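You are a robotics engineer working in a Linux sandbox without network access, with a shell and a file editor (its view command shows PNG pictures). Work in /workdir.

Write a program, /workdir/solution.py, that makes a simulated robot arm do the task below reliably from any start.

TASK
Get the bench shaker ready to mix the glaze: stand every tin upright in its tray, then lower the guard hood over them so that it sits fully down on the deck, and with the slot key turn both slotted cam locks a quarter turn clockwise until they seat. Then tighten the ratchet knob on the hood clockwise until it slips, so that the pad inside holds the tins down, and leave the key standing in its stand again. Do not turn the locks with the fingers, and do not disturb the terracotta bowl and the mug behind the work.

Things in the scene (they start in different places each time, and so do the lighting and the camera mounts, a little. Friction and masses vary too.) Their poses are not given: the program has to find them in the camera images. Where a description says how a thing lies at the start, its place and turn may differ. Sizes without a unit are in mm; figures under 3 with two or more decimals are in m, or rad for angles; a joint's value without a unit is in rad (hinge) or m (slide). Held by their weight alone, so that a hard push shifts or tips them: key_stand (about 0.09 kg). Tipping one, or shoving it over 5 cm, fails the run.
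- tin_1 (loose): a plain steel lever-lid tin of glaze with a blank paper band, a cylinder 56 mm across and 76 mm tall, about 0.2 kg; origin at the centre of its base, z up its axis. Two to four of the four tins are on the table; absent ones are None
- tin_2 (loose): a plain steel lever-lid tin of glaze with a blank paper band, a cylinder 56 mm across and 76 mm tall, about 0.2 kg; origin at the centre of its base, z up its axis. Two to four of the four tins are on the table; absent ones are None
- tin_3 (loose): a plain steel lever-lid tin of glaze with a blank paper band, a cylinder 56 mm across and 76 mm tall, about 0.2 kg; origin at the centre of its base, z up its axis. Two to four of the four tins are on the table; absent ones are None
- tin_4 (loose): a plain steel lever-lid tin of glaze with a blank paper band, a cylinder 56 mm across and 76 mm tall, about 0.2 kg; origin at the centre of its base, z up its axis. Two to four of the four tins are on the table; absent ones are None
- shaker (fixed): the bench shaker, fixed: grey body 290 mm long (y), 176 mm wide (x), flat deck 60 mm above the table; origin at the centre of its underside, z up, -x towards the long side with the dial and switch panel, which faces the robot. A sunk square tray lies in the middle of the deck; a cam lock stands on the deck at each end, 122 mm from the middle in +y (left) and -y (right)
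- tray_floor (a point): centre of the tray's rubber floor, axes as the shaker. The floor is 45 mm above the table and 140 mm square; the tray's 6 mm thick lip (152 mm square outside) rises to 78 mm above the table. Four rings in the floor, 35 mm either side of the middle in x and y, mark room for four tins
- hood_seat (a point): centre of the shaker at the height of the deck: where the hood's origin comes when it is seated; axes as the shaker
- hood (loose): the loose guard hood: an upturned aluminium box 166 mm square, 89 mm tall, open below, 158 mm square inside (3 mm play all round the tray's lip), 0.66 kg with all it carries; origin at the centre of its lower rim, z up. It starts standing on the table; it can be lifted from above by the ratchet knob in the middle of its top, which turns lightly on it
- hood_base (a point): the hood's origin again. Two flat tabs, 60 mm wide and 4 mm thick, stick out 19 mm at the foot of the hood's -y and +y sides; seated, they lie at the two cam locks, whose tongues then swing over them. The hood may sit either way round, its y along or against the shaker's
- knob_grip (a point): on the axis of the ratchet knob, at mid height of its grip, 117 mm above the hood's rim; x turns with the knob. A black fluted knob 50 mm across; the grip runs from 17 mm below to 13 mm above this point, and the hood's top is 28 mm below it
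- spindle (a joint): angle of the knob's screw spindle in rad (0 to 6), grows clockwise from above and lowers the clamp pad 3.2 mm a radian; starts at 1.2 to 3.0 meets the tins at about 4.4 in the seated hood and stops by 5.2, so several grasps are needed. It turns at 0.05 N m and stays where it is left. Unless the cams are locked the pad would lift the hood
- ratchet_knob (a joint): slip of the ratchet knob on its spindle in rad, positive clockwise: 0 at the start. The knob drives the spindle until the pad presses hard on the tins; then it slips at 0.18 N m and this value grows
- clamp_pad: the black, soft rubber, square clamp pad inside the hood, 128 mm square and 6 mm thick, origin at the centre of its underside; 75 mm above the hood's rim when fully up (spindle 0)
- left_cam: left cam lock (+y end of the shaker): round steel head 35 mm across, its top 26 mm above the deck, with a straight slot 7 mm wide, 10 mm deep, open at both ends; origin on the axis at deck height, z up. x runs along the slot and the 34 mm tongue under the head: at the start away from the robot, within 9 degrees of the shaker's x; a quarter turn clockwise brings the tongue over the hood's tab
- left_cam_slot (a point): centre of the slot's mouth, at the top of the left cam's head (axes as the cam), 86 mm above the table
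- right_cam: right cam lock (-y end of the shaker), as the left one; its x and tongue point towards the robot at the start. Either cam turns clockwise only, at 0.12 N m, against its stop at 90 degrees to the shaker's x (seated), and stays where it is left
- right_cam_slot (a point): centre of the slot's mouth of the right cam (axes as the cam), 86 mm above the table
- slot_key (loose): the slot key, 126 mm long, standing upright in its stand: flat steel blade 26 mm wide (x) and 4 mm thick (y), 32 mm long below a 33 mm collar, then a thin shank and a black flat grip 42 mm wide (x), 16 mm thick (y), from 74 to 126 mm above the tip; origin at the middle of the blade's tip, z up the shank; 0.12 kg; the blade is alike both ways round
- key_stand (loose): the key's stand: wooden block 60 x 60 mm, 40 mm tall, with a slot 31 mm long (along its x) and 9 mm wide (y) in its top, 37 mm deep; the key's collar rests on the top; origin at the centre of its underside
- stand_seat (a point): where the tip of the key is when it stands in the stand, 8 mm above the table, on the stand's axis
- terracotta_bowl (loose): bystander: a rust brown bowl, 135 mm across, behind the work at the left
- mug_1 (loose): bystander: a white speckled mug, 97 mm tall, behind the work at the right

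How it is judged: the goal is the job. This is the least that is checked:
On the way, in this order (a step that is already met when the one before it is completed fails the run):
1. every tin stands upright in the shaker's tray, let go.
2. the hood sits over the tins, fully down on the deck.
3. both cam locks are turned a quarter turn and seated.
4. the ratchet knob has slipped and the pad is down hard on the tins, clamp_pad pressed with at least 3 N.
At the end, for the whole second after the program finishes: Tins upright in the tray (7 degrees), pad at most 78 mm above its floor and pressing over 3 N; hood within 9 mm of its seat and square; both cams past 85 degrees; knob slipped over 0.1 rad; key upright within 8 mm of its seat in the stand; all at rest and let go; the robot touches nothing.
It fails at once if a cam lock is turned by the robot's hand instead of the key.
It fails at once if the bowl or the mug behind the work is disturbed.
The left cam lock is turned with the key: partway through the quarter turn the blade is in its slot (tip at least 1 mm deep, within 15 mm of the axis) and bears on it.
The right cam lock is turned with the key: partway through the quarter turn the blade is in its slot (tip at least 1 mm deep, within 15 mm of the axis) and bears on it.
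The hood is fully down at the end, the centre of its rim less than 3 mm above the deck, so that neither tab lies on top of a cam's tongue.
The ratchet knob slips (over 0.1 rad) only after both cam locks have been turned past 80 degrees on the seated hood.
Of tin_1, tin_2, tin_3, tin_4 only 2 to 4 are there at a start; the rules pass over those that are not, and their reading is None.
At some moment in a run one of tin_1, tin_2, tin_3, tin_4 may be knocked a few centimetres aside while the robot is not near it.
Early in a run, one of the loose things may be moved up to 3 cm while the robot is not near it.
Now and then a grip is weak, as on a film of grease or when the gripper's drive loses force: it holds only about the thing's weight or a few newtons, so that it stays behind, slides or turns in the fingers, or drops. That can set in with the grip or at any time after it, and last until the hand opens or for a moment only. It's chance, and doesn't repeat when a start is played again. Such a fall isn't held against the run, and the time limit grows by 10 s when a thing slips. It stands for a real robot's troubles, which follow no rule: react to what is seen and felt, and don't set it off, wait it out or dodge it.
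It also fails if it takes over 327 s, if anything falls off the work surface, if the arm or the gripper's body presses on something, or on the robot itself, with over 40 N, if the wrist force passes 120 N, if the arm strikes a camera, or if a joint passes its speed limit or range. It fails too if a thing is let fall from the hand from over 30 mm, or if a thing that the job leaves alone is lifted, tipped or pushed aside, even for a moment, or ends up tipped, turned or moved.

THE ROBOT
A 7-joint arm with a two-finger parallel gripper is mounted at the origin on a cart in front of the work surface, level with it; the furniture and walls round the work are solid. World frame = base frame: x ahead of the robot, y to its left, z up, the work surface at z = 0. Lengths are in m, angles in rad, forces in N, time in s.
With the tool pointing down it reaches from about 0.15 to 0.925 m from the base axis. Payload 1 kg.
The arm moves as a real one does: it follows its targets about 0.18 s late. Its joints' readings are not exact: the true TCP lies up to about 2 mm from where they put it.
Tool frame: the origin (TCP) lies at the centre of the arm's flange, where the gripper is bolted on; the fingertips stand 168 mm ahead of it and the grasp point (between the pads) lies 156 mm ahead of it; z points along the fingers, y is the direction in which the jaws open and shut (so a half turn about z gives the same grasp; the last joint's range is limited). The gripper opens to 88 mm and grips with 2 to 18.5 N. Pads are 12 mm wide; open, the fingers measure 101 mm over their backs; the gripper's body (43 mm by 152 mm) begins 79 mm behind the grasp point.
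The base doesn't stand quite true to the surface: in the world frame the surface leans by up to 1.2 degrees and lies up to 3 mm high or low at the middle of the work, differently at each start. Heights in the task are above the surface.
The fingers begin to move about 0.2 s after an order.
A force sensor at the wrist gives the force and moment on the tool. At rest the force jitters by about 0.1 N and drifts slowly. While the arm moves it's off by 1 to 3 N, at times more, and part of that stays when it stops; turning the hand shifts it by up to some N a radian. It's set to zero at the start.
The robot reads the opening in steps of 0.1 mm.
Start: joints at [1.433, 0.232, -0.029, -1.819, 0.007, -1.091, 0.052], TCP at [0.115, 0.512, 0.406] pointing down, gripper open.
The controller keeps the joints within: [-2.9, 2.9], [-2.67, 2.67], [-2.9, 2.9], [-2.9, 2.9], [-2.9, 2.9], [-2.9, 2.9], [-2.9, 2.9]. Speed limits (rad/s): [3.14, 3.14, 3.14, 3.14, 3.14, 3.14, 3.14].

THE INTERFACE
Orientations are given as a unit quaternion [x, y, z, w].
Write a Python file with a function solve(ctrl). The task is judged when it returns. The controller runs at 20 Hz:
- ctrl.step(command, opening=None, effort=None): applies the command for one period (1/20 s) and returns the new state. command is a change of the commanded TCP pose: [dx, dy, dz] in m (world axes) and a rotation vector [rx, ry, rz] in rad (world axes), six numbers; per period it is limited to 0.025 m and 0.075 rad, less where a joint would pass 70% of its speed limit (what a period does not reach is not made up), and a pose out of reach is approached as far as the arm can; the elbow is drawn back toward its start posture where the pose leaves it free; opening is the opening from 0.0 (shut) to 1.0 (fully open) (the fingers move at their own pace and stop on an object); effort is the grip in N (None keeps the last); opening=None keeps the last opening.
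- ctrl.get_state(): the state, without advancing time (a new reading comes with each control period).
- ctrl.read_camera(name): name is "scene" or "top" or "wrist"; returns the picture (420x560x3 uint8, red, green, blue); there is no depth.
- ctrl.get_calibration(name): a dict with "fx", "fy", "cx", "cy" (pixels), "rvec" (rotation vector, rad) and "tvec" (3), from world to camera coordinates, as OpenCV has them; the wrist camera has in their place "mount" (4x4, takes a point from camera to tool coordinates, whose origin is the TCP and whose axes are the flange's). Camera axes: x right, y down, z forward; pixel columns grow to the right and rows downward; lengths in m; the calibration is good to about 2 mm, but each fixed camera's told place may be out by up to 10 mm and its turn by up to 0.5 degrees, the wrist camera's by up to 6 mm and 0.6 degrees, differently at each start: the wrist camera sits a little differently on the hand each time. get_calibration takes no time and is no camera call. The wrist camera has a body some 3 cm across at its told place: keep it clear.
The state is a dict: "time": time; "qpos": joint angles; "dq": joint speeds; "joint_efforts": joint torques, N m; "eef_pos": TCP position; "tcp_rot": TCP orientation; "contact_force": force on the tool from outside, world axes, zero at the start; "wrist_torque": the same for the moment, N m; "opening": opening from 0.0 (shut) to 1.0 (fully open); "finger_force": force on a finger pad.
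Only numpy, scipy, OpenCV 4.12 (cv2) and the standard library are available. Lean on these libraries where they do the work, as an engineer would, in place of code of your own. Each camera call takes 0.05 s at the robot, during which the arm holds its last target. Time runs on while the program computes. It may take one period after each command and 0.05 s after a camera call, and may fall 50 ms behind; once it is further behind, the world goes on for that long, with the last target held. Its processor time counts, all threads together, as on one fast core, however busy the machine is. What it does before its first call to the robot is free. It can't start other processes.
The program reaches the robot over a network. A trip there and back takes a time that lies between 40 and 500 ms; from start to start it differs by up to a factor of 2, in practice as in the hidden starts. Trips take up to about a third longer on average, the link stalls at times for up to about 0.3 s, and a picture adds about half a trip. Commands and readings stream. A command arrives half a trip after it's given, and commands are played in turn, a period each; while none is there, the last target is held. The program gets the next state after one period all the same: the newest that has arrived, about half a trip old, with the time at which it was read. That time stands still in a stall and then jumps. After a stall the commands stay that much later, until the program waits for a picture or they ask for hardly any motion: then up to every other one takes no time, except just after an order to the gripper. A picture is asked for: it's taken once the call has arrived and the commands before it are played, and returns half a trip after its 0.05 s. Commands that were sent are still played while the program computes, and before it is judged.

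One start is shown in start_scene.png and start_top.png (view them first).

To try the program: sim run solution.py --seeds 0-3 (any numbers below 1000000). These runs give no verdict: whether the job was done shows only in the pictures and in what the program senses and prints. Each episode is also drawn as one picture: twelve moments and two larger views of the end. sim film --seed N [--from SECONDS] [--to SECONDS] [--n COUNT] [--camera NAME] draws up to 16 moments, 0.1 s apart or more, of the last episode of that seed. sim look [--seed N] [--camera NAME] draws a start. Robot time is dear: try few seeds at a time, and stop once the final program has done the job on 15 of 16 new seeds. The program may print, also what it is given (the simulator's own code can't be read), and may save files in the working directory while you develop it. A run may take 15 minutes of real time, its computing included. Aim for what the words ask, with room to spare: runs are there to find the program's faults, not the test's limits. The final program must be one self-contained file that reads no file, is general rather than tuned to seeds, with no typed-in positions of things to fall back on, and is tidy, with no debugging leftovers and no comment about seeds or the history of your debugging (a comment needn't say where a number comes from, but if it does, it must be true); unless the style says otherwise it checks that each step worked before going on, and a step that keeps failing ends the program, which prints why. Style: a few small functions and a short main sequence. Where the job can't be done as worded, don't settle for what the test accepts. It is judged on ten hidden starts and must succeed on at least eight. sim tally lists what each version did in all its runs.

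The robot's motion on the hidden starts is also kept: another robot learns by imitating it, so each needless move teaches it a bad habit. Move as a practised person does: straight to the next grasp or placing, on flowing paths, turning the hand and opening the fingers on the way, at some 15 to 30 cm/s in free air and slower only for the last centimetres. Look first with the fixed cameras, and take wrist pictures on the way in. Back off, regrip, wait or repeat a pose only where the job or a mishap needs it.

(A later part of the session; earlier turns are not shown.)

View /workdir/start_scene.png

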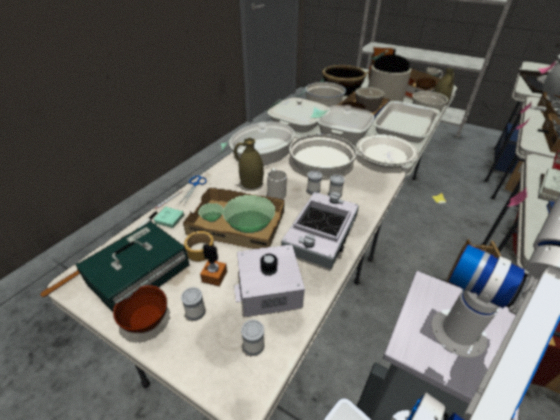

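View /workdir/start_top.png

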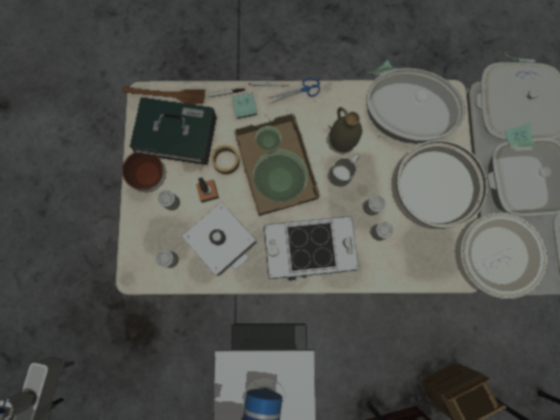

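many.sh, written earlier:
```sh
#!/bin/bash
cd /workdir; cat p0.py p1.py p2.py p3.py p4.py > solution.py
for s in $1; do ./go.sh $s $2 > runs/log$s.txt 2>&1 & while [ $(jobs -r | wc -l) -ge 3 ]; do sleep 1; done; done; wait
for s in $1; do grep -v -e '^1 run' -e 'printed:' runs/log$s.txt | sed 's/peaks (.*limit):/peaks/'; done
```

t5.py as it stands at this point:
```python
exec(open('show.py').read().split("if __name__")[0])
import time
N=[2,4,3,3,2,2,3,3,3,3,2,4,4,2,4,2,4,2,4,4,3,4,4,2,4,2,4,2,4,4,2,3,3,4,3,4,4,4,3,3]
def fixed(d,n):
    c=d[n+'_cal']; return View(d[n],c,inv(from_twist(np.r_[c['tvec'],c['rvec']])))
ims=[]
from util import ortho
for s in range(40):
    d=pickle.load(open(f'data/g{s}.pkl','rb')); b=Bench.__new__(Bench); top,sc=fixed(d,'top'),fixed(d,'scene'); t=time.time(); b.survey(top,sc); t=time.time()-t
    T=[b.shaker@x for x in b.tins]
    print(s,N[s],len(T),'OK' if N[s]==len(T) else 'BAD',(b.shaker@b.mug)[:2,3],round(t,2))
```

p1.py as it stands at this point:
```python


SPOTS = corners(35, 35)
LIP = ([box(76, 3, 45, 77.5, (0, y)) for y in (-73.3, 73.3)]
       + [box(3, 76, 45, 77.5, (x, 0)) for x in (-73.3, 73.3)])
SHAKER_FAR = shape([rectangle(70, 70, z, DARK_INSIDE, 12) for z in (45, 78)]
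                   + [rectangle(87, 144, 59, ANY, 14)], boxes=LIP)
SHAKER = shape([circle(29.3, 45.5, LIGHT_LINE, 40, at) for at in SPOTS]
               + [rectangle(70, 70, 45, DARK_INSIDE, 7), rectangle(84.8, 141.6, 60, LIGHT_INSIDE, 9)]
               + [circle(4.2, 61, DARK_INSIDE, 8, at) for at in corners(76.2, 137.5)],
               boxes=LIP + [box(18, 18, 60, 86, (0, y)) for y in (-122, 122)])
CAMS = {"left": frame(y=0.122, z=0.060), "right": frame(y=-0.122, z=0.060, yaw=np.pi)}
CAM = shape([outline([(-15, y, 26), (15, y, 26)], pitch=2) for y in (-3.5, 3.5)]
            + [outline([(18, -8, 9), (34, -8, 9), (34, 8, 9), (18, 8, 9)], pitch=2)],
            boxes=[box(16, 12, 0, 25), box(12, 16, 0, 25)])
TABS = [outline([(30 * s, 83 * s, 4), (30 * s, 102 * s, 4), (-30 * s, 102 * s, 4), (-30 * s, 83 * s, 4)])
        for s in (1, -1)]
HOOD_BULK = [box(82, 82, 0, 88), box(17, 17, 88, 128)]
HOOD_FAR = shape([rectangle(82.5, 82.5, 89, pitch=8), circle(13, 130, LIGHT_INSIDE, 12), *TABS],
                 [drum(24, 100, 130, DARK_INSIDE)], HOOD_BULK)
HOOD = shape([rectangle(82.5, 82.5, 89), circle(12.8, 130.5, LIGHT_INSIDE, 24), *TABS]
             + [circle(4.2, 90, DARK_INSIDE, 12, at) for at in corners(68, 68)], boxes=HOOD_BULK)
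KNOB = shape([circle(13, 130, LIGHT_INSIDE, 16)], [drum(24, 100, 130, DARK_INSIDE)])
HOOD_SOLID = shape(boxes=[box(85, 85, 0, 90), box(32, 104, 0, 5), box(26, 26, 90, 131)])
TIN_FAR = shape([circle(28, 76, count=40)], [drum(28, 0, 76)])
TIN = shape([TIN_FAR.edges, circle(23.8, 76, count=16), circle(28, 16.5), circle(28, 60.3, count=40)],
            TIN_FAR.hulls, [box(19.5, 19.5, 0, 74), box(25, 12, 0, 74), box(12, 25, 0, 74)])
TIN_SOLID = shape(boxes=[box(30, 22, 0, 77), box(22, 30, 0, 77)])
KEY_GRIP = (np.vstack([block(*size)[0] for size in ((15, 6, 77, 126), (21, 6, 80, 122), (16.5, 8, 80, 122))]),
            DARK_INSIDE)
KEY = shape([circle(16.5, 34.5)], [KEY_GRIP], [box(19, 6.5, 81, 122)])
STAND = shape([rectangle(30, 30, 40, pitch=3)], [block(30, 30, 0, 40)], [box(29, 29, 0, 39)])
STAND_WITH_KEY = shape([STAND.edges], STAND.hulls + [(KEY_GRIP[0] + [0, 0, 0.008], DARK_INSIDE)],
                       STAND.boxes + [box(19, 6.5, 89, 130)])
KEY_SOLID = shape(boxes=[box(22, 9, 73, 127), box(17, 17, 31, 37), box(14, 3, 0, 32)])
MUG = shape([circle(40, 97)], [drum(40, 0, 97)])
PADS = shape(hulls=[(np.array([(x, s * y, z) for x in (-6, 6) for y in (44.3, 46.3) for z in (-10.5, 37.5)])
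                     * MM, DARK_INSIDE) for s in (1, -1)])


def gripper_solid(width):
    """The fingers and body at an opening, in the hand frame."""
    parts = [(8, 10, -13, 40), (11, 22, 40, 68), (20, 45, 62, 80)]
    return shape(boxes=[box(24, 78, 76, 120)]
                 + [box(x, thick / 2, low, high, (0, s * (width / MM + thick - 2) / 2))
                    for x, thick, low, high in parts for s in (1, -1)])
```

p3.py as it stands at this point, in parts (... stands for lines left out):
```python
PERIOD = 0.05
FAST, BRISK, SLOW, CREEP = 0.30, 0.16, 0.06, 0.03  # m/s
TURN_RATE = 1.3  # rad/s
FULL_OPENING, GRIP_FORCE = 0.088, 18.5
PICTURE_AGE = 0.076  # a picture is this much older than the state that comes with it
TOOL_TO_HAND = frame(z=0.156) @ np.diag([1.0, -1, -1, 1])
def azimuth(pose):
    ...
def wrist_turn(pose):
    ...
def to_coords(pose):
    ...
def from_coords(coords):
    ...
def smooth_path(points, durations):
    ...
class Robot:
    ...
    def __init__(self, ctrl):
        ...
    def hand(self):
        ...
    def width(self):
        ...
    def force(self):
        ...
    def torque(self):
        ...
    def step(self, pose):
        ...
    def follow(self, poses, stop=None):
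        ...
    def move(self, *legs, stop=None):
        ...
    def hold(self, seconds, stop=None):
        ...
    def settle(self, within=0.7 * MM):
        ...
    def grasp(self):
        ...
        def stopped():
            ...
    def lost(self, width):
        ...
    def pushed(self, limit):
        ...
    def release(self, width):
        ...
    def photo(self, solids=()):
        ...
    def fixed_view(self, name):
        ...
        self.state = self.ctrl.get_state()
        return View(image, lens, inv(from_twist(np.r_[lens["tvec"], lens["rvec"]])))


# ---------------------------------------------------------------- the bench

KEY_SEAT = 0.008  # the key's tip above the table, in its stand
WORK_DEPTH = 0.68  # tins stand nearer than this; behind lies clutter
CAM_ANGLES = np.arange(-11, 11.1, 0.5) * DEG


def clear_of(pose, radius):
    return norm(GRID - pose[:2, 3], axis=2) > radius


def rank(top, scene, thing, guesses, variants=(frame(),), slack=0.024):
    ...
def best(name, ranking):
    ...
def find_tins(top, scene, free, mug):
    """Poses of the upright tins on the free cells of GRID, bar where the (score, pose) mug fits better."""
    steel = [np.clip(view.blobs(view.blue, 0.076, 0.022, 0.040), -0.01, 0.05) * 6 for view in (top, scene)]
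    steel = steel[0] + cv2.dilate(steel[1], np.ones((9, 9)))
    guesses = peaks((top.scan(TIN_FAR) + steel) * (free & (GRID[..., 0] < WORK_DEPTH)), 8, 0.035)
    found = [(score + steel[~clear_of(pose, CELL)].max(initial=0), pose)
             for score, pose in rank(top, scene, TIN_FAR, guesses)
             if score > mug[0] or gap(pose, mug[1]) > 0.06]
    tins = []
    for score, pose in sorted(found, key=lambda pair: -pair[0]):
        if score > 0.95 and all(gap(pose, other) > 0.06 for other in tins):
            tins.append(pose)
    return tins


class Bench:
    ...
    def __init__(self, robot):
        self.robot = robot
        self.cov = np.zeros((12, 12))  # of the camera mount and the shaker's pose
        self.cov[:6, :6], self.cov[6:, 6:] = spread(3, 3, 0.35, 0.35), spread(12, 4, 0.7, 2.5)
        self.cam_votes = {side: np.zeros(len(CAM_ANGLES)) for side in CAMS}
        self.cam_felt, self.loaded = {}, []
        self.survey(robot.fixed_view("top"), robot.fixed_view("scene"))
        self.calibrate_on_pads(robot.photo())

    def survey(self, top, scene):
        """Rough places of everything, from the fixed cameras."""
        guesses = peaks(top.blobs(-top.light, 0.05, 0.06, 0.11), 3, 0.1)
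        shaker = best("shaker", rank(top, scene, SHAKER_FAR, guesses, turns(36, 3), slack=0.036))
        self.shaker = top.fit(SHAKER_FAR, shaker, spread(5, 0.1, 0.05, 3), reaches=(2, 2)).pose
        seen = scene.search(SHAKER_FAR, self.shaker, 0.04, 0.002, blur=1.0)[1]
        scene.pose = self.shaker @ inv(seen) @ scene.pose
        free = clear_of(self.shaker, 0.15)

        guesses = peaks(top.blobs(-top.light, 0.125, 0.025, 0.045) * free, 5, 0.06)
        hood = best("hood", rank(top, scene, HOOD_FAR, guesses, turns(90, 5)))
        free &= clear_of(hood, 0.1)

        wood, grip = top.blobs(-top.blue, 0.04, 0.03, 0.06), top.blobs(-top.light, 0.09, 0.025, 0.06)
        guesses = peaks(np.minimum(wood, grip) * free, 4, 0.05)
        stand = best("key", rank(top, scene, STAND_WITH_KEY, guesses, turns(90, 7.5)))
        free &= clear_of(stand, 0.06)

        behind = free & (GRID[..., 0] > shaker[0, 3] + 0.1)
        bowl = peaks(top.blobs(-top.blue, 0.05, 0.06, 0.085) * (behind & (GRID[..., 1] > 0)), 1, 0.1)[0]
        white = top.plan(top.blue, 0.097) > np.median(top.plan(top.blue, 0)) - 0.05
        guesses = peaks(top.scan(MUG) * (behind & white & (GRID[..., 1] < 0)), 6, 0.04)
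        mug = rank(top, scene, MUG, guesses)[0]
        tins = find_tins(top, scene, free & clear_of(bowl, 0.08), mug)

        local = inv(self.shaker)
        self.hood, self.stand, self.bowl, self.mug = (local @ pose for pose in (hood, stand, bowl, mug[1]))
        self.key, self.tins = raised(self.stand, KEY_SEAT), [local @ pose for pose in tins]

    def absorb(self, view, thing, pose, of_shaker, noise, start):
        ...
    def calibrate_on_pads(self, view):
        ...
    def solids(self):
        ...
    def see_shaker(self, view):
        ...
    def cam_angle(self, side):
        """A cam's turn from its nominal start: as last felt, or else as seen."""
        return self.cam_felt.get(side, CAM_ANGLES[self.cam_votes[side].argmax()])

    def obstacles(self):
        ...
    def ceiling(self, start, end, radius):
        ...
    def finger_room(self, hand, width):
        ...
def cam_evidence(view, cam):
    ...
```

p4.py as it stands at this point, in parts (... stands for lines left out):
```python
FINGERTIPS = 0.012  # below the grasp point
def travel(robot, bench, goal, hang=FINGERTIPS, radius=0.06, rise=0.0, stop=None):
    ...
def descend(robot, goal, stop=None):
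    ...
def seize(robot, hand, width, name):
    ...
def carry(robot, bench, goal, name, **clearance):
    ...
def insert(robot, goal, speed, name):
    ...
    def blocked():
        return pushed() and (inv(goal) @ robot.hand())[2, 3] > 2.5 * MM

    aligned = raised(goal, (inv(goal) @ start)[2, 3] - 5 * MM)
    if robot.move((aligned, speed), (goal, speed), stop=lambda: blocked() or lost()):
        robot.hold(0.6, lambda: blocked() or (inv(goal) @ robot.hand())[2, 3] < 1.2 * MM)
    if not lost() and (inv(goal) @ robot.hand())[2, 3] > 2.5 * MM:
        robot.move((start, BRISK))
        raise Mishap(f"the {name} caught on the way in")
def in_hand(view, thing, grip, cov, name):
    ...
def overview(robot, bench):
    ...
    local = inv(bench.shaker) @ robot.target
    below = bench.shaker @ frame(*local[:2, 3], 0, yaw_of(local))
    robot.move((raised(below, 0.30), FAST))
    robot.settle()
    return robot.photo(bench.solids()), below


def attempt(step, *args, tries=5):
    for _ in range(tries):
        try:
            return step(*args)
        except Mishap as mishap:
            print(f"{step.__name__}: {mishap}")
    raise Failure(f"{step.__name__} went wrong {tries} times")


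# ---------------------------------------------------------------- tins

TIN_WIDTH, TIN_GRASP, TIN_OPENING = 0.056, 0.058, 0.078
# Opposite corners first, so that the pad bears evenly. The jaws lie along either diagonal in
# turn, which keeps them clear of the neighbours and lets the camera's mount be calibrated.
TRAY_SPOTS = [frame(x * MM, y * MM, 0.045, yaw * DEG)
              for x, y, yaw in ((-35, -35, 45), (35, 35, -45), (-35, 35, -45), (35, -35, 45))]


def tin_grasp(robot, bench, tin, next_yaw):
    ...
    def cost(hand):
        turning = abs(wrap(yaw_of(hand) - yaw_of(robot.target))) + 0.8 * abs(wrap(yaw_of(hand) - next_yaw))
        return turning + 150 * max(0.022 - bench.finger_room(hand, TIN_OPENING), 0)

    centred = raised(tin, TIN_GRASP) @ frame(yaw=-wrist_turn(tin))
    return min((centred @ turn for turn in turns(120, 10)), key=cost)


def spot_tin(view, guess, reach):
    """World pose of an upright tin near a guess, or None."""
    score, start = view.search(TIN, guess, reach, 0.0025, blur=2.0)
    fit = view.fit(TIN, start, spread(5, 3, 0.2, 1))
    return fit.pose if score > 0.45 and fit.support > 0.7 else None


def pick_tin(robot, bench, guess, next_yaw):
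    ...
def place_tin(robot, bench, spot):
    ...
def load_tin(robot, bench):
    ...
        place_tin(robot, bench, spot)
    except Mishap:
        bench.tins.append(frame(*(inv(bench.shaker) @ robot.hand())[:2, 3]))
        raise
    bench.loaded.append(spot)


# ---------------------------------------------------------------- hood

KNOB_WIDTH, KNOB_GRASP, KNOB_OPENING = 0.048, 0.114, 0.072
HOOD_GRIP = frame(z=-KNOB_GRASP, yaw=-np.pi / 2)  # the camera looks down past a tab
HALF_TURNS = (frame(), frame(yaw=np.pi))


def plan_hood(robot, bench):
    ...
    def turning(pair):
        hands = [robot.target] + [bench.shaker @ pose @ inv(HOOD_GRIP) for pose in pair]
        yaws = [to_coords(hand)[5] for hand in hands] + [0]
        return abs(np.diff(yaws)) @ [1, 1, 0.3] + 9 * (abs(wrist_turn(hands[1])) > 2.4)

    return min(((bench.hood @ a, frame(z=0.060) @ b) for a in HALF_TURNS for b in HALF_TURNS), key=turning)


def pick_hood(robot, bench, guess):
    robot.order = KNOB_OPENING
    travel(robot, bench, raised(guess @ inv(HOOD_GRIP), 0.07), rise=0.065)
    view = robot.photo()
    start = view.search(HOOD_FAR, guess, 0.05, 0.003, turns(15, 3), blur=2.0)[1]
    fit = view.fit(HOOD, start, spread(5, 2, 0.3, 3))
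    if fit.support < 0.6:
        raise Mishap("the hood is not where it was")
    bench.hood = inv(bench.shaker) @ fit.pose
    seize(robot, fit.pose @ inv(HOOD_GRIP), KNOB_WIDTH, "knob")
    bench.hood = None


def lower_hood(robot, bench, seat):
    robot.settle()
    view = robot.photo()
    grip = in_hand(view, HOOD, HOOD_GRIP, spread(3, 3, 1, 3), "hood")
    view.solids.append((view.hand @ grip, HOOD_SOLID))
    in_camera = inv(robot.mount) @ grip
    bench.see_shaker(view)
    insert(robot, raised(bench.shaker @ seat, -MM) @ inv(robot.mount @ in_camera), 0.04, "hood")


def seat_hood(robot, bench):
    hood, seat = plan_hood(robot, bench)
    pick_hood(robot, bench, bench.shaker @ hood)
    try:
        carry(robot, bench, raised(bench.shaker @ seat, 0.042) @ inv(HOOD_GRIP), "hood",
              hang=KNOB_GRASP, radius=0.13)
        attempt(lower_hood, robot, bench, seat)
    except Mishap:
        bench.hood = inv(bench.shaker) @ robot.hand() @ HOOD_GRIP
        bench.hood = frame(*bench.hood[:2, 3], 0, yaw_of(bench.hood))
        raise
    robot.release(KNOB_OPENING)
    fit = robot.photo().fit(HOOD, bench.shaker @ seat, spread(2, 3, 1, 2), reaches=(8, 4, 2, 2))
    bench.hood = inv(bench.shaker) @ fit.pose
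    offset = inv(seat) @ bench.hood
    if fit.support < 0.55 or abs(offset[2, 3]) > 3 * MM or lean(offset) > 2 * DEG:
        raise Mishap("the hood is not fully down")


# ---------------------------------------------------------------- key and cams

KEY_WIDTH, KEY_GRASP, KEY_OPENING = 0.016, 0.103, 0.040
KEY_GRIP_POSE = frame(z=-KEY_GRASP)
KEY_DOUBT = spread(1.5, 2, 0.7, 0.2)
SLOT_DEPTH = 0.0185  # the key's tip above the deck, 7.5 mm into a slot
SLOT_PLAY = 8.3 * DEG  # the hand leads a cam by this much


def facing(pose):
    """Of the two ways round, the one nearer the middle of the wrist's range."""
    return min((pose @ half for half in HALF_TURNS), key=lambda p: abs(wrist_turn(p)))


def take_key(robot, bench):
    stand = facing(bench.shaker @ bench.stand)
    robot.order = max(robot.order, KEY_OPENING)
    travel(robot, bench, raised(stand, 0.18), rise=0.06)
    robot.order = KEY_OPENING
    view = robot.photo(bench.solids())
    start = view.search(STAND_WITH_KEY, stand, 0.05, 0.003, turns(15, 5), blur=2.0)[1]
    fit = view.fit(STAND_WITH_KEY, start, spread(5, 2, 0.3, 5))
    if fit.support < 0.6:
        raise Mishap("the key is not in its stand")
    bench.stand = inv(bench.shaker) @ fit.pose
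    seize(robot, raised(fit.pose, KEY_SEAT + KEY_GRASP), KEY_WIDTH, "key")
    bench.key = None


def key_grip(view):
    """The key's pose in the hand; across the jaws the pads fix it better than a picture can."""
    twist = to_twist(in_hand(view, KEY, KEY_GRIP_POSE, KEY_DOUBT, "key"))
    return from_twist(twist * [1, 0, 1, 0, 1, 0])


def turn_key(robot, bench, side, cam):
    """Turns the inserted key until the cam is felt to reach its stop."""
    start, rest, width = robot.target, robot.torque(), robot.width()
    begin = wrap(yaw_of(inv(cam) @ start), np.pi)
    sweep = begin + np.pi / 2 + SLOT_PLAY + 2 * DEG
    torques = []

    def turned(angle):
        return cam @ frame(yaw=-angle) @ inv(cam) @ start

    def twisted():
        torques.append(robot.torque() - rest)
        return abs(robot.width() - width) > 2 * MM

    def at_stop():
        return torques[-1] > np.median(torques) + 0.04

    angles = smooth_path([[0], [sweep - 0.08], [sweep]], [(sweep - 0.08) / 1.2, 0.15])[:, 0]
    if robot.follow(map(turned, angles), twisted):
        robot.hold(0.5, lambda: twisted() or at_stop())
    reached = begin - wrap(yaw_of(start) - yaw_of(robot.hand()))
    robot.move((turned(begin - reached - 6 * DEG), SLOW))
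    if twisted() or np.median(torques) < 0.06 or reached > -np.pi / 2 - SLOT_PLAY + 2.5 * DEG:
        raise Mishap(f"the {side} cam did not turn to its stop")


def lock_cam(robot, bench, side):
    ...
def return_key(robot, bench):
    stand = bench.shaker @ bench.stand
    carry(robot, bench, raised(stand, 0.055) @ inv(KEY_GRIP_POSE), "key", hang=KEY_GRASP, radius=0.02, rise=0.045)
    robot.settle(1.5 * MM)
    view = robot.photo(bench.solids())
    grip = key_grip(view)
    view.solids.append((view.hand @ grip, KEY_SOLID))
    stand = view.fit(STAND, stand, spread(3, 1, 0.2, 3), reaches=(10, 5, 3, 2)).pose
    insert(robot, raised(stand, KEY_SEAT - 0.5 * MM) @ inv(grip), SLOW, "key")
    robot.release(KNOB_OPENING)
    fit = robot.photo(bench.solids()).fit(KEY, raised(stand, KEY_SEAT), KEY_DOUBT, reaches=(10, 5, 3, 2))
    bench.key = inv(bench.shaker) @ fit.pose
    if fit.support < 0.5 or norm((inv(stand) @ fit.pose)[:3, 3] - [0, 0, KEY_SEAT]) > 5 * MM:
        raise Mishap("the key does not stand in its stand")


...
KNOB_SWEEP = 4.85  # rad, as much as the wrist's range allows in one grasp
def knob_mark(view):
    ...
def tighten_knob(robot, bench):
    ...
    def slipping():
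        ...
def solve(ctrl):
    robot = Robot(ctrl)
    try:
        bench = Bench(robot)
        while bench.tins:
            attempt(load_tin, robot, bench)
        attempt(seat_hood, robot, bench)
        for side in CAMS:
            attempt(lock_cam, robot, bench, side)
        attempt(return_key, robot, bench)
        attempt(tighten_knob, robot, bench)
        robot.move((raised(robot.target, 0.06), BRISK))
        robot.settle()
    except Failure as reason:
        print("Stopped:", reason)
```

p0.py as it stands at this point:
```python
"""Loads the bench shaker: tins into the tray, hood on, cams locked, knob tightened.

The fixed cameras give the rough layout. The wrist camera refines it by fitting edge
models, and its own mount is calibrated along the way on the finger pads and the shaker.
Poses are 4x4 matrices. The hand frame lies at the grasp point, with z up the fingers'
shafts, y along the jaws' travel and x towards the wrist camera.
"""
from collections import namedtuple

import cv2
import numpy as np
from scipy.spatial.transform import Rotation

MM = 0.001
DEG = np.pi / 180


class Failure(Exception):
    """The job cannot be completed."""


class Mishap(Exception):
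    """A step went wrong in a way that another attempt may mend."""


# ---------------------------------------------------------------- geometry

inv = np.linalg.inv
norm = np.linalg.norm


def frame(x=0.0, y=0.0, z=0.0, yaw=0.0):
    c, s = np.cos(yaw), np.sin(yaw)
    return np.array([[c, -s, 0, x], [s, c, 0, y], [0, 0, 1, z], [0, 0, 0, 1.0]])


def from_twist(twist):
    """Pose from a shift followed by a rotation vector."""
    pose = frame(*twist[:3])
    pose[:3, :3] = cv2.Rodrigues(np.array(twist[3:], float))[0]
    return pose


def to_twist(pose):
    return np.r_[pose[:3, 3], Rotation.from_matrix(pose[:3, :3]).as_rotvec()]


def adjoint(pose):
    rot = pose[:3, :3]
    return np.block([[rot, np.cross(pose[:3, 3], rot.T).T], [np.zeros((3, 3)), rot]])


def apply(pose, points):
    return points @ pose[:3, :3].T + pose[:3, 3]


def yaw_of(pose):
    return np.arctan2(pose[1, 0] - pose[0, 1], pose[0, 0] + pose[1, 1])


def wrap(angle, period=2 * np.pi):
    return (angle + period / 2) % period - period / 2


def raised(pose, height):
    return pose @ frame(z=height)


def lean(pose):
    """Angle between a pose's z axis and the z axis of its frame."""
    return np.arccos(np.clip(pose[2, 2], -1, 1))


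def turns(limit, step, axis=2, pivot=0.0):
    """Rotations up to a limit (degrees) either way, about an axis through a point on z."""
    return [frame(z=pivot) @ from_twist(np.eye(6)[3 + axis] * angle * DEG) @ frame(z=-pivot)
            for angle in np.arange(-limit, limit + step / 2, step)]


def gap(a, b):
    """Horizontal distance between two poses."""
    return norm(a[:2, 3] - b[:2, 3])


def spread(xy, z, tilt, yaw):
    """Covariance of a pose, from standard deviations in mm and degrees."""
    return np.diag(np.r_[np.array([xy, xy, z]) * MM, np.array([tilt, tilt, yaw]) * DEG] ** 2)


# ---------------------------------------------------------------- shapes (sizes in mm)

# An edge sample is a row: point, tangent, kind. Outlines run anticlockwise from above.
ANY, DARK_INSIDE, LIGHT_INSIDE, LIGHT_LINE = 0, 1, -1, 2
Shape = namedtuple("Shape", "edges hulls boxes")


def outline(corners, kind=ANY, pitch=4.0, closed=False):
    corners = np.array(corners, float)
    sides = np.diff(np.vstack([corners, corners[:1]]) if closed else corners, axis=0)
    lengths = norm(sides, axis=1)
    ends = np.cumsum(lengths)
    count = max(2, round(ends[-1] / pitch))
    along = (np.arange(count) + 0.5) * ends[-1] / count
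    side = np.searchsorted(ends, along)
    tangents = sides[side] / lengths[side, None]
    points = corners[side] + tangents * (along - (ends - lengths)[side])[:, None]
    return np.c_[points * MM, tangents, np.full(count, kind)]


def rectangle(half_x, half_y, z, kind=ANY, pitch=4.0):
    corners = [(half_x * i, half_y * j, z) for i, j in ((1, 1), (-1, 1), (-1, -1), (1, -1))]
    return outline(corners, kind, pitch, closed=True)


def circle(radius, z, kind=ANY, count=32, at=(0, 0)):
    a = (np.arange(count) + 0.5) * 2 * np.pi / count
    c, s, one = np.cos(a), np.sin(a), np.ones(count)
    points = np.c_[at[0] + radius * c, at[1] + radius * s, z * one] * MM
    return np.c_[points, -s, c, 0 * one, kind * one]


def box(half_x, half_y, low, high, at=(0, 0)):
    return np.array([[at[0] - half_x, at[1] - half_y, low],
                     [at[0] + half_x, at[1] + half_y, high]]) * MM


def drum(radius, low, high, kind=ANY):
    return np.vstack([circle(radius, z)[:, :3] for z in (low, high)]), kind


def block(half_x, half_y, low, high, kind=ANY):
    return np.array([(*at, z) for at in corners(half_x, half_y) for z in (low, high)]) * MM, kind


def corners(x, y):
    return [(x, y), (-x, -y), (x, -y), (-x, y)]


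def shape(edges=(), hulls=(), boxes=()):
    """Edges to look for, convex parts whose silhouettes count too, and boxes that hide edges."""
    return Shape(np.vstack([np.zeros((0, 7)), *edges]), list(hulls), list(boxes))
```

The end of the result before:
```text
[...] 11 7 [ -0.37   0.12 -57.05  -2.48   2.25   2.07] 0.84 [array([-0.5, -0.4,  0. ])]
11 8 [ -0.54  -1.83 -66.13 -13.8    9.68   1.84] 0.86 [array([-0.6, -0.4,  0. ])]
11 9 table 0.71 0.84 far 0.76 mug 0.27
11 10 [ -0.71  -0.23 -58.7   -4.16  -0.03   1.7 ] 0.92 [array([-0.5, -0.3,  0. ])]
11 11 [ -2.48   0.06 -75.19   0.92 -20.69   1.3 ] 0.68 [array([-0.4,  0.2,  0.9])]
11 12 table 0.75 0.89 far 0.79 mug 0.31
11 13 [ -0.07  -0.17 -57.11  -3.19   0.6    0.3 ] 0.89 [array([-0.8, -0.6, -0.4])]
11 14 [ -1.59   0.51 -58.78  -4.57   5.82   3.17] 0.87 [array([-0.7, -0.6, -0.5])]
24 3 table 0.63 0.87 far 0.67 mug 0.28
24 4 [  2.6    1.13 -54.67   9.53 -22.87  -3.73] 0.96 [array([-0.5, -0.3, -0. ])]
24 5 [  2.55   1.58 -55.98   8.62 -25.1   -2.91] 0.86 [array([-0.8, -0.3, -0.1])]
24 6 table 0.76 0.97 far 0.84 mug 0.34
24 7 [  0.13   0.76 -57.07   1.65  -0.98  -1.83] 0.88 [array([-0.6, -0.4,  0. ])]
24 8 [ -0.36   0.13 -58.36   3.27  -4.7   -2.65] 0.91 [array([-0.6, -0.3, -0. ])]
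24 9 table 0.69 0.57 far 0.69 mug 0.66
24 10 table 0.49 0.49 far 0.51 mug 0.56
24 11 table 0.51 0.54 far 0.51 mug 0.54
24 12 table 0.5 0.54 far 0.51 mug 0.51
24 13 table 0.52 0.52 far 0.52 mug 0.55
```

```bash
cd /workdir; cat > t8.py <<'E'
exec(open('t5.py').read().split("for s in range")[0])
for s in (31,11,14,25):
    d=pickle.load(open(f'data/g{s}.pkl','rb')); b=Bench.__new__(Bench); top,sc=fixed(d,'top'),fixed(d,'scene'); b.survey(top,sc)
    for p in b.tins+[b.mug]:
        p=b.shaker@p; print(s,p[:2,3],round(rank(top,sc,TIN_FAR,[p])[0][0],2),round(rank(top,sc,MUG,[p])[0][0],2))
    m=top.scan(MUG)*(GRID[...,1]<-.1)*(GRID[...,0]>.58)
    print([(round(float(a),2),p[:2,3]) for a,p in rank(top,sc,MUG,peaks(m,6,.04))])
E
python3 t8.py
```

```text
31 [ 0.57 -0.4 ] 1.25 0.55
31 [0.62 0.36] 1.18 0.71
31 [0.46 0.43] 1.09 0.69
31 [0.29 0.47] 0.79 0.6
31 [ 0.73 -0.27] 0.76 1.37
[(1.37, array([ 0.73, -0.27])), (1.11, array([ 0.7 , -0.25])), (0.96, array([ 0.83, -0.25])), (0.66, array([ 0.79, -0.33])), (0.37, array([ 0.74, -0.18])), (0.13, array([ 0.6 , -0.17]))]
11 [0.55 0.44] 1.2 0.33
11 [ 0.37 -0.29] 1.08 0.55
11 [0.4  0.43] 1.04 0.41
11 [ 0.52 -0.39] 0.92 0.39
11 [ 0.82 -0.01] 0.57 0.83
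[(0.89, array([ 0.82, -0.26])), (0.8, array([ 0.67, -0.29])), (0.67, array([ 0.68, -0.09])), (0.59, array([ 0.75, -0.32])), (0.53, array([ 0.81, -0.36])), (0.43, array([ 0.6 , -0.33]))]
14 [0.38 0.37] 1.42 0.79
14 [0.57 0.41] 1.4 0.66
14 [ 0.45 -0.36] 1.14 0.64
14 [ 0.54 -0.44] 0.97 0.56
14 [ 0.83 -0.  ] 0.68 0.75
[(0.84, array([ 0.83, -0.25])), (0.65, array([ 0.66, -0.26])), (0.61, array([ 0.67, -0.23])), (0.47, array([ 0.79, -0.4 ])), (0.34, array([ 0.79, -0.17])), (0.3, array([ 0.59, -0.16]))]
25 [ 0.38 -0.39] 1.31 0.51
25 [0.4  0.43] 1.27 0.46
25 [ 0.82 -0.01] 0.55 0.8
[(1.06, array([ 0.83, -0.26])), (0.7, array([ 0.73, -0.27])), (0.63, array([ 0.79, -0.35])), (0.62, array([ 0.66, -0.3 ])), (0.43, array([ 0.78, -0.18])), (0.31, array([ 0.81, -0.18]))]
```

```bash
cd /workdir; python3 - <<'E'
s=open('p1.py').read(); s=s.replace("circle(23.8, 76, count=16)","circle(23.6, 76, count=16)"); open('p1.py','w').write(s)
s=open('p3.py').read()
s=s.replace('''WORK_DEPTH = 0.68  # tins stand nearer than this; behind lies clutter
''','''WORK_STRIP = (GRID[..., 0] > 0.33) & (GRID[..., 0] < 0.68)  # between the bench's edge and its clutter
''').replace("(free & (GRID[..., 0] < WORK_DEPTH))","(free & WORK_STRIP)")
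s=s.replace('''        white = top.plan(top.blue, 0.097) > np.median(top.plan(top.blue, 0)) - 0.05
        guesses = peaks(top.scan(MUG) * (behind & white & (GRID[..., 1] < 0)), 6, 0.04)
        mug = rank(top, scene, MUG, guesses)[0]
''','''        right = behind & (GRID[..., 0] < 0.79) & (GRID[..., 1] < -0.12)
        mug = rank(top, scene, MUG, peaks(top.scan(MUG) * right, 6, 0.04))[0]
''')
open('p3.py','w').write(s)
s=open('p2.py').read(); open('p2.py','w').write(s)

s=open('p4.py').read()
a=s.index("def spot_tin"); b=s.index("# ---------------------------------------------------------------- hood")
s=s[:a]+'''def spot_tin(view, guess, reach, lifts=(0.0,)):
    """World pose of an upright tin near a guess, or None."""
    score, start = view.search(TIN, guess, reach, 0.0025, lifts=lifts, blur=2.0)
    fit = view.fit(TIN, start, spread(5, 3, 0.2, 1))
    rival = view.search(MUG, start, 0.03, 0.003, blur=2.0)[0]
    return fit.pose if score > max(0.5, rival + 0.12) and fit.support > 0.65 else None


def pick_tin(robot, bench, guess, next_yaw):
    robot.order = min(robot.order, TIN_OPENING)
    travel(robot, bench, raised(tin_grasp(robot, bench, guess, next_yaw), 0.095),
           rise=0.065 * bool(bench.loaded))
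    robot.order = TIN_OPENING
    view = robot.photo(bench.solids())
    view.ignore(bench.solids(), 2.0)
    for reach in (0.025, 0.09):
        tin = spot_tin(view, guess, reach)
        if tin is not None:
            return seize(robot, tin_grasp(robot, bench, tin, next_yaw), TIN_WIDTH, "tin")
    raise Missing("no tin stands where one was expected")


def place_tin(robot, bench, spot):
    carry(robot, bench, raised(bench.shaker @ spot, TIN_GRASP + 0.06), "tin",
          hang=TIN_GRASP, radius=0.05, rise=0.03)
    robot.settle(3 * MM)
    view = robot.photo(bench.solids())
    grip = in_hand(view, TIN, frame(z=-TIN_GRASP), spread(3, 3, 1, 1), "tin")
    view.solids.append((view.hand @ grip, TIN_SOLID))
    in_camera = inv(robot.mount) @ grip
    if not bench.see_shaker(view):
        raise Failure("the wrist camera does not show the tray")
    if not descend(robot, bench.shaker @ spot @ inv(robot.mount @ in_camera), robot.pushed(8)):
        robot.move((robot.hand(), SLOW))
    robot.settle(2 * MM)
    robot.release(0.070)
    view = robot.photo(bench.solids())
    standing = view.fit(TIN, bench.shaker @ spot, spread(3, 2, 1, 1))
    if standing.support < 0.55 or norm((inv(bench.shaker @ spot) @ standing.pose)[:3, 3]) > 0.007:
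        raise Mishap("the tin does not stand on its ring")
    view.solids.append((standing.pose, TIN_SOLID))
    bench.see_shaker(view)


def recover_tin(robot, bench, expected):
    """Looks round for a tin that has gone astray, and puts it back on the list."""
    view, below = overview(robot, bench)
    view.ignore(bench.solids()[:len(bench.loaded + bench.tins)], 2.0)
    tin = spot_tin(view, below, 0.16, RESTING_HEIGHTS)
    if tin is not None:
        bench.tins.append(frame(*(inv(bench.shaker) @ tin)[:3, 3]))
    elif expected:
        raise Failure("a tin was lost and does not stand anywhere near")


def load_tin(robot, bench):
    if not bench.tins:
        return
    spot = TRAY_SPOTS[len(bench.loaded)]
    nearest = np.argmin([gap(bench.shaker @ tin, robot.target) for tin in bench.tins])
    guess = bench.shaker @ bench.tins.pop(nearest)
    try:
        pick_tin(robot, bench, guess, yaw_of(bench.shaker @ spot))
        place_tin(robot, bench, spot)
    except Mishap as mishap:
        recover_tin(robot, bench, expected=not isinstance(mishap, Missing))
        raise
    bench.loaded.append(spot)


'''+s[b:]
s=s.replace('''# Opposite corners first''','''RESTING_HEIGHTS = (0.0, 0.045, 0.060, 0.089)  # table, tray, deck, top of the hood
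# Opposite corners first''')

a=s.index("def pick_hood"); b=s.index("# ---------------------------------------------------------------- key and cams")
s=s[:a]+'''def pick_hood(robot, bench, guess):
    robot.order = KNOB_OPENING
    travel(robot, bench, raised(guess @ inv(HOOD_GRIP), 0.07), rise=0.065)
    view = robot.photo()
    start = view.search(HOOD_FAR, guess, 0.05, 0.003, turns(15, 3), blur=2.0)[1]
    fit = view.fit(HOOD, start, spread(5, 2, 0.5, 3))
    if fit.support < 0.6:
        raise Missing("the hood is not where it was")
    bench.hood = inv(bench.shaker) @ fit.pose
    seize(robot, fit.pose @ inv(HOOD_GRIP), KNOB_WIDTH, "knob")
    bench.hood = None


def lower_hood(robot, bench, seat):
    robot.settle()
    view = robot.photo()
    grip = in_hand(view, HOOD, HOOD_GRIP, spread(3, 3, 1, 3), "hood")
    view.solids.append((view.hand @ grip, HOOD_SOLID))
    in_camera = inv(robot.mount) @ grip
    bench.see_shaker(view)
    insert(robot, raised(bench.shaker @ seat, -MM) @ inv(robot.mount @ in_camera), 0.04, "hood")


def check_hood(robot, bench, seat):
    fit = robot.photo().fit(HOOD, bench.shaker @ seat, spread(2, 3, 1, 2), reaches=(8, 4, 2, 2))
    bench.hood = inv(bench.shaker) @ fit.pose
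    offset = inv(seat) @ bench.hood
    if fit.support < 0.55 or abs(offset[2, 3]) > 3 * MM or lean(offset) > 2 * DEG:
        raise Mishap("the hood is not fully down")


def recover_hood(robot, bench):
    """Finds the hood anew, however it has come to rest: first its knob, then its turn and tilt."""
    view, below = overview(robot, bench)
    guess = view.search(KNOB, below, 0.16, 0.003, lifts=np.arange(0, 0.13, 0.015), blur=1.5)[1]
    tilts = [a @ b for a in turns(30, 10, 0, 0.13) for b in turns(30, 10, 1, 0.13)]
    variants = [tilt @ turn for tilt in tilts for turn in turns(90, 7.5)]
    start = view.search(HOOD_FAR, guess, 0.0, 1.0, variants, np.arange(-0.03, 0.031, 0.01), blur=3.0)[1]
    fit = view.fit(HOOD, start, spread(10, 15, 8, 8), reaches=(10, 8, 5, 3, 2, 2))
    if fit.support < 0.6:
        raise Failure("the hood was lost and cannot be made out")
    bench.hood = inv(bench.shaker) @ fit.pose


def seat_hood(robot, bench):
    hood, seat = plan_hood(robot, bench)
    try:
        pick_hood(robot, bench, bench.shaker @ hood)
        carry(robot, bench, raised(bench.shaker @ seat, 0.042) @ inv(HOOD_GRIP), "hood",
              hang=KNOB_GRASP, radius=0.13)
        attempt(lower_hood, robot, bench, seat, retry=Caught)
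        robot.release(KNOB_OPENING)
        check_hood(robot, bench, seat)
    except Mishap:
        recover_hood(robot, bench)
        raise


'''+s[b:]

s=s.replace('''def attempt(step, *args, tries=5):''','''def attempt(step, *args, retry=Mishap, tries=5):''').replace("        except Mishap as mishap:\n            print","        except retry as mishap:\n            print")
s=s.replace('''raise Mishap(f"the {name} caught on the way in")''','''raise Caught(f"the {name} caught on the way in")''')

a=s.index("def take_key"); b=s.index("def key_grip")
s=s[:a]+'''def spot_key(view, bench, guess):
    """World pose of the key, standing in its stand or left behind in a cam's slot."""
    if gap(bench.key, bench.stand) < 0.02:
        start = view.search(STAND_WITH_KEY, raised(guess, -KEY_SEAT), 0.05, 0.003, turns(21, 7), blur=2.0)[1]
        fit = view.fit(STAND_WITH_KEY, start, spread(5, 2, 0.3, 5))
        bench.stand, key = inv(bench.shaker) @ fit.pose, raised(fit.pose, KEY_SEAT)
    else:
        variants = [turn @ tilt for turn in turns(8, 8) for tilt in turns(24, 2, 0)]
        fit = view.fit(KEY, view.search(KEY, guess, 0.006, 0.002, variants)[1], spread(2, 1, 2, 4))
        key = fit.pose
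    if fit.support < 0.6:
        raise Failure("the key does not stand where it was left")
    return key


def take_key(robot, bench):
    guess = facing(bench.shaker @ bench.key)
    robot.order = max(robot.order, KEY_OPENING)
    travel(robot, bench, raised(guess, 0.172), rise=0.06)
    robot.order = KEY_OPENING
    key = spot_key(robot.photo(bench.solids()), bench, guess)
    bench.key = bench.key_left = inv(bench.shaker) @ key
    seize(robot, raised(key, KEY_GRASP), KEY_WIDTH, "key")
    bench.key = None


def bring_key(robot, bench, tip):
    """Carries the key's tip to a pose, fetching the key first if need be; returns a view there."""
    if bench.key is not None:
        take_key(robot, bench)
    try:
        carry(robot, bench, tip @ inv(KEY_IN_HAND), "key", hang=KEY_GRASP, radius=0.02, rise=0.045)
    except Mishap:
        bench.key = bench.key_left
        raise
    robot.settle()
    return robot.photo(bench.solids())


'''+s[b:]
a=s.index("def turn_key"); b=s.index("    grip = key_grip(view)\n    view.solids")
s=s[:a]+'''def key_twist(robot):
    """How far the key has turned in the fingers, from how far its grip pries the 12 mm pads apart."""
    return np.arcsin(np.clip(robot.width() / np.hypot(KEY_WIDTH, 0.012), 0, 1)) - np.arctan2(KEY_WIDTH, 0.012)


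def regrip_key(robot, cam):
    """Takes a fresh, square grip on the key where it stands in a slot."""
    robot.move((robot.hand(), SLOW))
    robot.settle(2 * MM)
    square = cam @ frame(yaw=key_twist(robot)) @ inv(cam) @ robot.hand()
    robot.order = KEY_WIDTH + 0.012
    robot.move((raised(square, -2 * MM), SLOW))
    robot.settle()
    robot.grasp()
    robot.move((square, SLOW))


def turn_key(robot, cam):
    """Turns the inserted key until the cam is felt to reach its stop."""
    start, rest, torques = robot.target, robot.torque(), []
    sweep = wrap(yaw_of(inv(cam) @ start) + np.pi / 4, np.pi) + np.pi / 4 + SLOT_PLAY

    def turned(angle):
        return cam @ frame(yaw=-angle) @ inv(cam) @ start

    def progress():
        return wrap(yaw_of(start) - yaw_of(robot.hand()))

    def twisted():
        return abs(robot.width() - KEY_WIDTH) > 0.7 * MM

    def at_stop():
        return progress() > sweep - 3 * DEG and torques[-1] > max(np.median(torques[-12:]) + 0.04, 0.1)

    def halt():
        torques.append(robot.torque() - rest)
        return twisted() or at_stop() or torques[-1] > 0.35

    ends = [0, max(sweep - 3 * DEG, 0), sweep + 2 * DEG, sweep + 7 * DEG]
    angles = smooth_path(np.c_[ends], np.diff(ends) / [1.2, 0.5, 0.1] + 1e-3)[:, 0]
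    robot.follow(map(turned, angles), halt)
    seated, reached = at_stop(), progress()
    if twisted():
        regrip_key(robot, cam)
        raise Caught("the key turned in the fingers")
    robot.move((turned(reached - 6 * DEG), SLOW))
    if not seated:
        raise Failure("a cam's stop was not felt where it should be")


def lock_cam(robot, bench, side):
    cam = bench.shaker @ CAMS[side]
    slot = facing(cam @ frame(yaw=bench.cam_angle(side)))
    grip = key_grip(bring_key(robot, bench, raised(slot, 0.040)))
    insert(robot, raised(slot, SLOT_DEPTH) @ inv(grip), 0.04, "key")
    attempt(turn_key, robot, cam)
    bench.key_left = CAMS[side] @ frame(z=0.016, yaw=-np.pi / 2)


def return_key(robot, bench):
    stand = facing(bench.shaker @ bench.stand)
    view = bring_key(robot, bench, raised(stand, 0.055))
'''+s[b:]
s=s.replace("KEY_GRIP_POSE","KEY_IN_HAND")
s=s.replace("        while bench.tins:\n","        while bench.tins and len(bench.loaded) < len(TRAY_SPOTS):\n")
open('p4.py','w').write(s)
s=open('p0.py').read()
s=s.replace('''another attempt may mend."""
''','''another attempt may mend."""


class Missing(Mishap):
    """A thing is not where it was expected."""


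class Caught(Mishap):
    """A held thing did not go as meant, but is still in the hand."""
''');open('p0.py','w').write(s)
s=open('p3.py').read()
s=s.replace('''        """A cam's turn from its nominal start: as last felt, or else as seen."""
        return self.cam_felt.get(side, CAM_ANGLES[self.cam_votes[side].argmax()])''','''        """A cam's turn from its nominal start, by all the views so far."""
        return CAM_ANGLES[self.cam_votes[side].argmax()]''').replace("self.cam_felt, self.loaded = {}, []","self.loaded, self.key_left = [], None")
open('p3.py','w').write(s)
E
cat >> tail.py <<'E'
_tk=turn_key
def turn_key(robot,cam):
    n=len(_L['steps']); y0=yaw_of(inv(cam)@robot.hand())
    try: return _tk(robot,cam)
    finally:
        st=[r for c,o,r in _L['steps'][n:]]; t=np.array([r['wrist_torque'][2] for r in st]); t-=t[0]
        ys=np.array([wrap(yaw_of(inv(cam))+yaw_of(np.block([[Rotation.from_quat(r['tcp_rot']).as_matrix()@np.diag([1,-1,-1]),np.zeros((3,1))],[np.zeros((1,4))]]))+np.pi/4,np.pi)-np.pi/4 for r in st])/DEG
        k=np.argmax(t>.06); F=np.array([r['contact_force'] for r in st])
        print('turn: start',round(ys[0],1),'bite',round(ys[k-1],1),round(ys[k],1),'end',round(ys.min(),1),'tq run/max',round(np.median(t),2),round(t.max(),2),'dFz',round(np.ptp(F[:,2]),1))
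E
time ./many.sh "24 2 6 15 20 32"
```

```text
seed 24: ran (77.42 s, 0.94 s of it while the program computed)
  peaks {'wrist_N': 11.96, 'joint_speed': 0.55}
    [ 52.7|19] turn: start 0.5 bite -7.1 -9.8 end -102.5 tq run/max 0.11 0.46 dFz 3.2
    [ 60.5|20] turn: start -5.0 bite -14.9 -17.9 end -101.7 tq run/max 0.13 0.34 dFz 4.7
    weak: [] 0 cams {'left': (0.5, 138.4, 110.7), 'right': (-5.0, 133.5, 76.8)}
seed 24 drawn, picture: /workdir/pics/film_49_24.png
seed 2: ran (68.23 s, 0.62 s of it while the program computed)
  peaks {'wrist_N': 7.61, 'joint_speed': 0.54}
    [ 44.7|16] turn: start -2.0 bite -12.0 -14.9 end -100.7 tq run/max 0.14 0.45 dFz 3.0
    [ 51.7|17] turn: start -5.0 bite -14.9 -17.9 end -101.0 tq run/max 0.14 0.49 dFz 3.5
    weak: [] 0 cams {'left': (-2.0, 106.3, 78.8), 'right': (-5.0, 158.9, 73.1)}
seed 2 drawn, picture: /workdir/pics/film_48_2.png
seed 6: ran (31.64 s, 0.98 s of it while the program computed)
  peaks {'wrist_N': 78.3, 'joint_speed': 0.36}
    Traceback (most recent call last):
      File "/workdir/dev_6.py", line 853, in load_tin
        place_tin(robot, bench, spot)
        ~~~~~~~~~^^^^^^^^^^^^^^^^^^^^
      File "/workdir/dev_6.py", line 829, in place_tin
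        raise Mishap("the tin does not stand on its ring")
    program.Mishap: the tin does not stand on its ring
    
    During handling of the above exception, another exception occurred:
    
    Traceback (most recent call last):
      File "/workdir/dev_6.py", line 1153, in solve
        try: _solve(_C(ctrl))
             ~~~~~~^^^^^^^^^^
      File "/workdir/dev_6.py", line 1114, in solve
        attempt(load_tin, robot, bench)
        ~~~~~~~^^^^^^^^^^^^^^^^^^^^^^^^
      File "/workdir/dev_6.py", line 764, in attempt
        return step(*args)
      File "/workdir/dev_6.py", line 855, in load_tin
        recover_tin(robot, bench, expected=not isinstance(mishap, Missing))
        ~~~~~~~~~~~^^^^^^^^^^^^^^^^^^^^^^^^^^^^^^^^^^^^^^^^^^^^^^^^^^^^^^^^
      File "/workdir/dev_6.py", line 838, in recover_tin
        tin = spot_tin(view, below, 0.16, RESTING_HEIGHTS)
      File "/workdir/dev_6.py", line 792, in spot_tin
        score, start = view.search(TIN, guess, reach, 0.0025, lifts=lifts, blur=2.0)
                       ~~~~~~~~~~~^^^^^^^^^^^^^^^^^^^^^^^^^^^^^^^^^^^^^^^^^^^^^^^^^^
      File "/workdir/dev_6.py", line 300, in search
        scores = self.evidence(edges[::1 + len(edges) // 100], turned, shifts, blur).mean(1)
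                 ~~~~~~~~~~~~~^^^^^^^^^^^^^^^^^^^^^^^^^^^^^^^^^^^^^^^^^^^^^^^^^^^^^^
      File "/workdir/dev_6.py", line 285, in evidence
        cos2, sin2, sx, sy = np.moveaxis(sample(self.field(blur), uv), -1, 0)
                                         ~~~~~~^^^^^^^^^^^^^^^^^^^^^^
      File "/workdir/dev_6.py", line 205, in sample
        return cv2.remap(image, uv.astype(np.float32), None, cv2.INTER_LINEAR)
               ~~~~~~~~~^^^^^^^^^^^^^^^^^^^^^^^^^^^^^^^^^^^^^^^^^^^^^^^^^^^^^^
    cv2.error: OpenCV(4.12.0) /io/opencv/modules/imgproc/src/imgwarp.cpp:1713: error: (-215:Assertion failed) dst.cols < SHRT_MAX && dst.rows < SHRT_MAX && src.cols < SHRT_MAX && src.rows < SHRT_MAX in function 'remap'
    
    
    weak: [] 0 cams None
seed 6 drawn, picture: /workdir/pics/film_50_6.png
seed 15: ran (63.58 s, 0.55 s of it while the program computed)
  peaks {'wrist_N': 7.56, 'joint_speed': 0.53}
    [ 30.5|12] lock_cam: the key slipped from the fingers
    [ 39.5|14] turn: start 1.5 bite -8.5 -11.9 end -100.7 tq run/max 0.13 0.39 dFz 2.9
    [ 46.9|15] turn: start 1.0 bite -6.1 -8.9 end -101.1 tq run/max 0.12 0.42 dFz 3.5
    weak: [(30.0, 4.9), (30.1, 3.3), (30.1, 3.2)] 9 cams {'left': (1.5, 29.2, 21.0), 'right': (1.0, 137.6, 104.7)}
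seed 15 drawn, picture: /workdir/pics/film_51_15.png
seed 20: ran (64.01 s, 0.5 s of it while the program computed)
  peaks {'wrist_N': 7.78, 'joint_speed': 0.55}
    [ 41.9|16] turn: start -3.0 bite -13.5 -16.4 end -100.8 tq run/max 0.17 0.44 dFz 2.9
    [ 48.9|17] turn: start 0.0 bite -7.6 -10.4 end -100.8 tq run/max 0.15 0.42 dFz 4.0
    weak: [] 0 cams {'left': (-3.0, 39.4, 26.0), 'right': (0.0, 200.6, 144.6)}
seed 20 drawn, picture: /workdir/pics/film_52_20.png
seed 32: ran (29.67 s, 0.8 s of it while the program computed)
  peaks {'wrist_N': 4.78, 'joint_speed': 0.52}
    Traceback (most recent call last):
      File "/workdir/dev_32.py", line 924, in seat_hood
        pick_hood(robot, bench, bench.shaker @ hood)
        ~~~~~~~~~^^^^^^^^^^^^^^^^^^^^^^^^^^^^^^^^^^^
      File "/workdir/dev_32.py", line 884, in pick_hood
        raise Missing("the hood is not where it was")
    program.Missing: the hood is not where it was
    
    During handling of the above exception, another exception occurred:
    
    Traceback (most recent call last):
      File "/workdir/dev_32.py", line 1153, in solve
        try: _solve(_C(ctrl))
             ~~~~~~^^^^^^^^^^
      File "/workdir/dev_32.py", line 1115, in solve
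        attempt(seat_hood, robot, bench)
        ~~~~~~~^^^^^^^^^^^^^^^^^^^^^^^^^
      File "/workdir/dev_32.py", line 764, in attempt
        return step(*args)
      File "/workdir/dev_32.py", line 931, in seat_hood
        recover_hood(robot, bench)
        ~~~~~~~~~~~~^^^^^^^^^^^^^^
      File "/workdir/dev_32.py", line 911, in recover_hood
        guess = view.search(KNOB, below, 0.16, 0.003, lifts=np.arange(0, 0.13, 0.015), blur=1.5)[1]
                ~~~~~~~~~~~^^^^^^^^^^^^^^^^^^^^^^^^^^^^^^^^^^^^^^^^^^^^^^^^^^^^^^^^^^^^^^^^^^^^^
      File "/workdir/dev_32.py", line 300, in search
        scores = self.evidence(edges[::1 + len(edges) // 100], turned, shifts, blur).mean(1)
                 ~~~~~~~~~~~~~^^^^^^^^^^^^^^^^^^^^^^^^^^^^^^^^^^^^^^^^^^^^^^^^^^^^^^
      File "/workdir/dev_32.py", line 285, in evidence
        cos2, sin2, sx, sy = np.moveaxis(sample(self.field(blur), uv), -1, 0)
                                         ~~~~~~^^^^^^^^^^^^^^^^^^^^^^
      File "/workdir/dev_32.py", line 205, in sample
        return cv2.remap(image, uv.astype(np.float32), None, cv2.INTER_LINEAR)
               ~~~~~~~~~^^^^^^^^^^^^^^^^^^^^^^^^^^^^^^^^^^^^^^^^^^^^^^^^^^^^^^
    cv2.error: OpenCV(4.12.0) /io/opencv/modules/imgproc/src/imgwarp.cpp:1713: error: (-215:Assertion failed) dst.cols < SHRT_MAX && dst.rows < SHRT_MAX && src.cols < SHRT_MAX && src.rows < SHRT_MAX in function 'remap'
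    
    
    weak: [] 0 cams None
seed 32 drawn, picture: /workdir/pics/film_53_32.png

real	2m15.401s
user	0m0.936s
sys	0m0.317s
```

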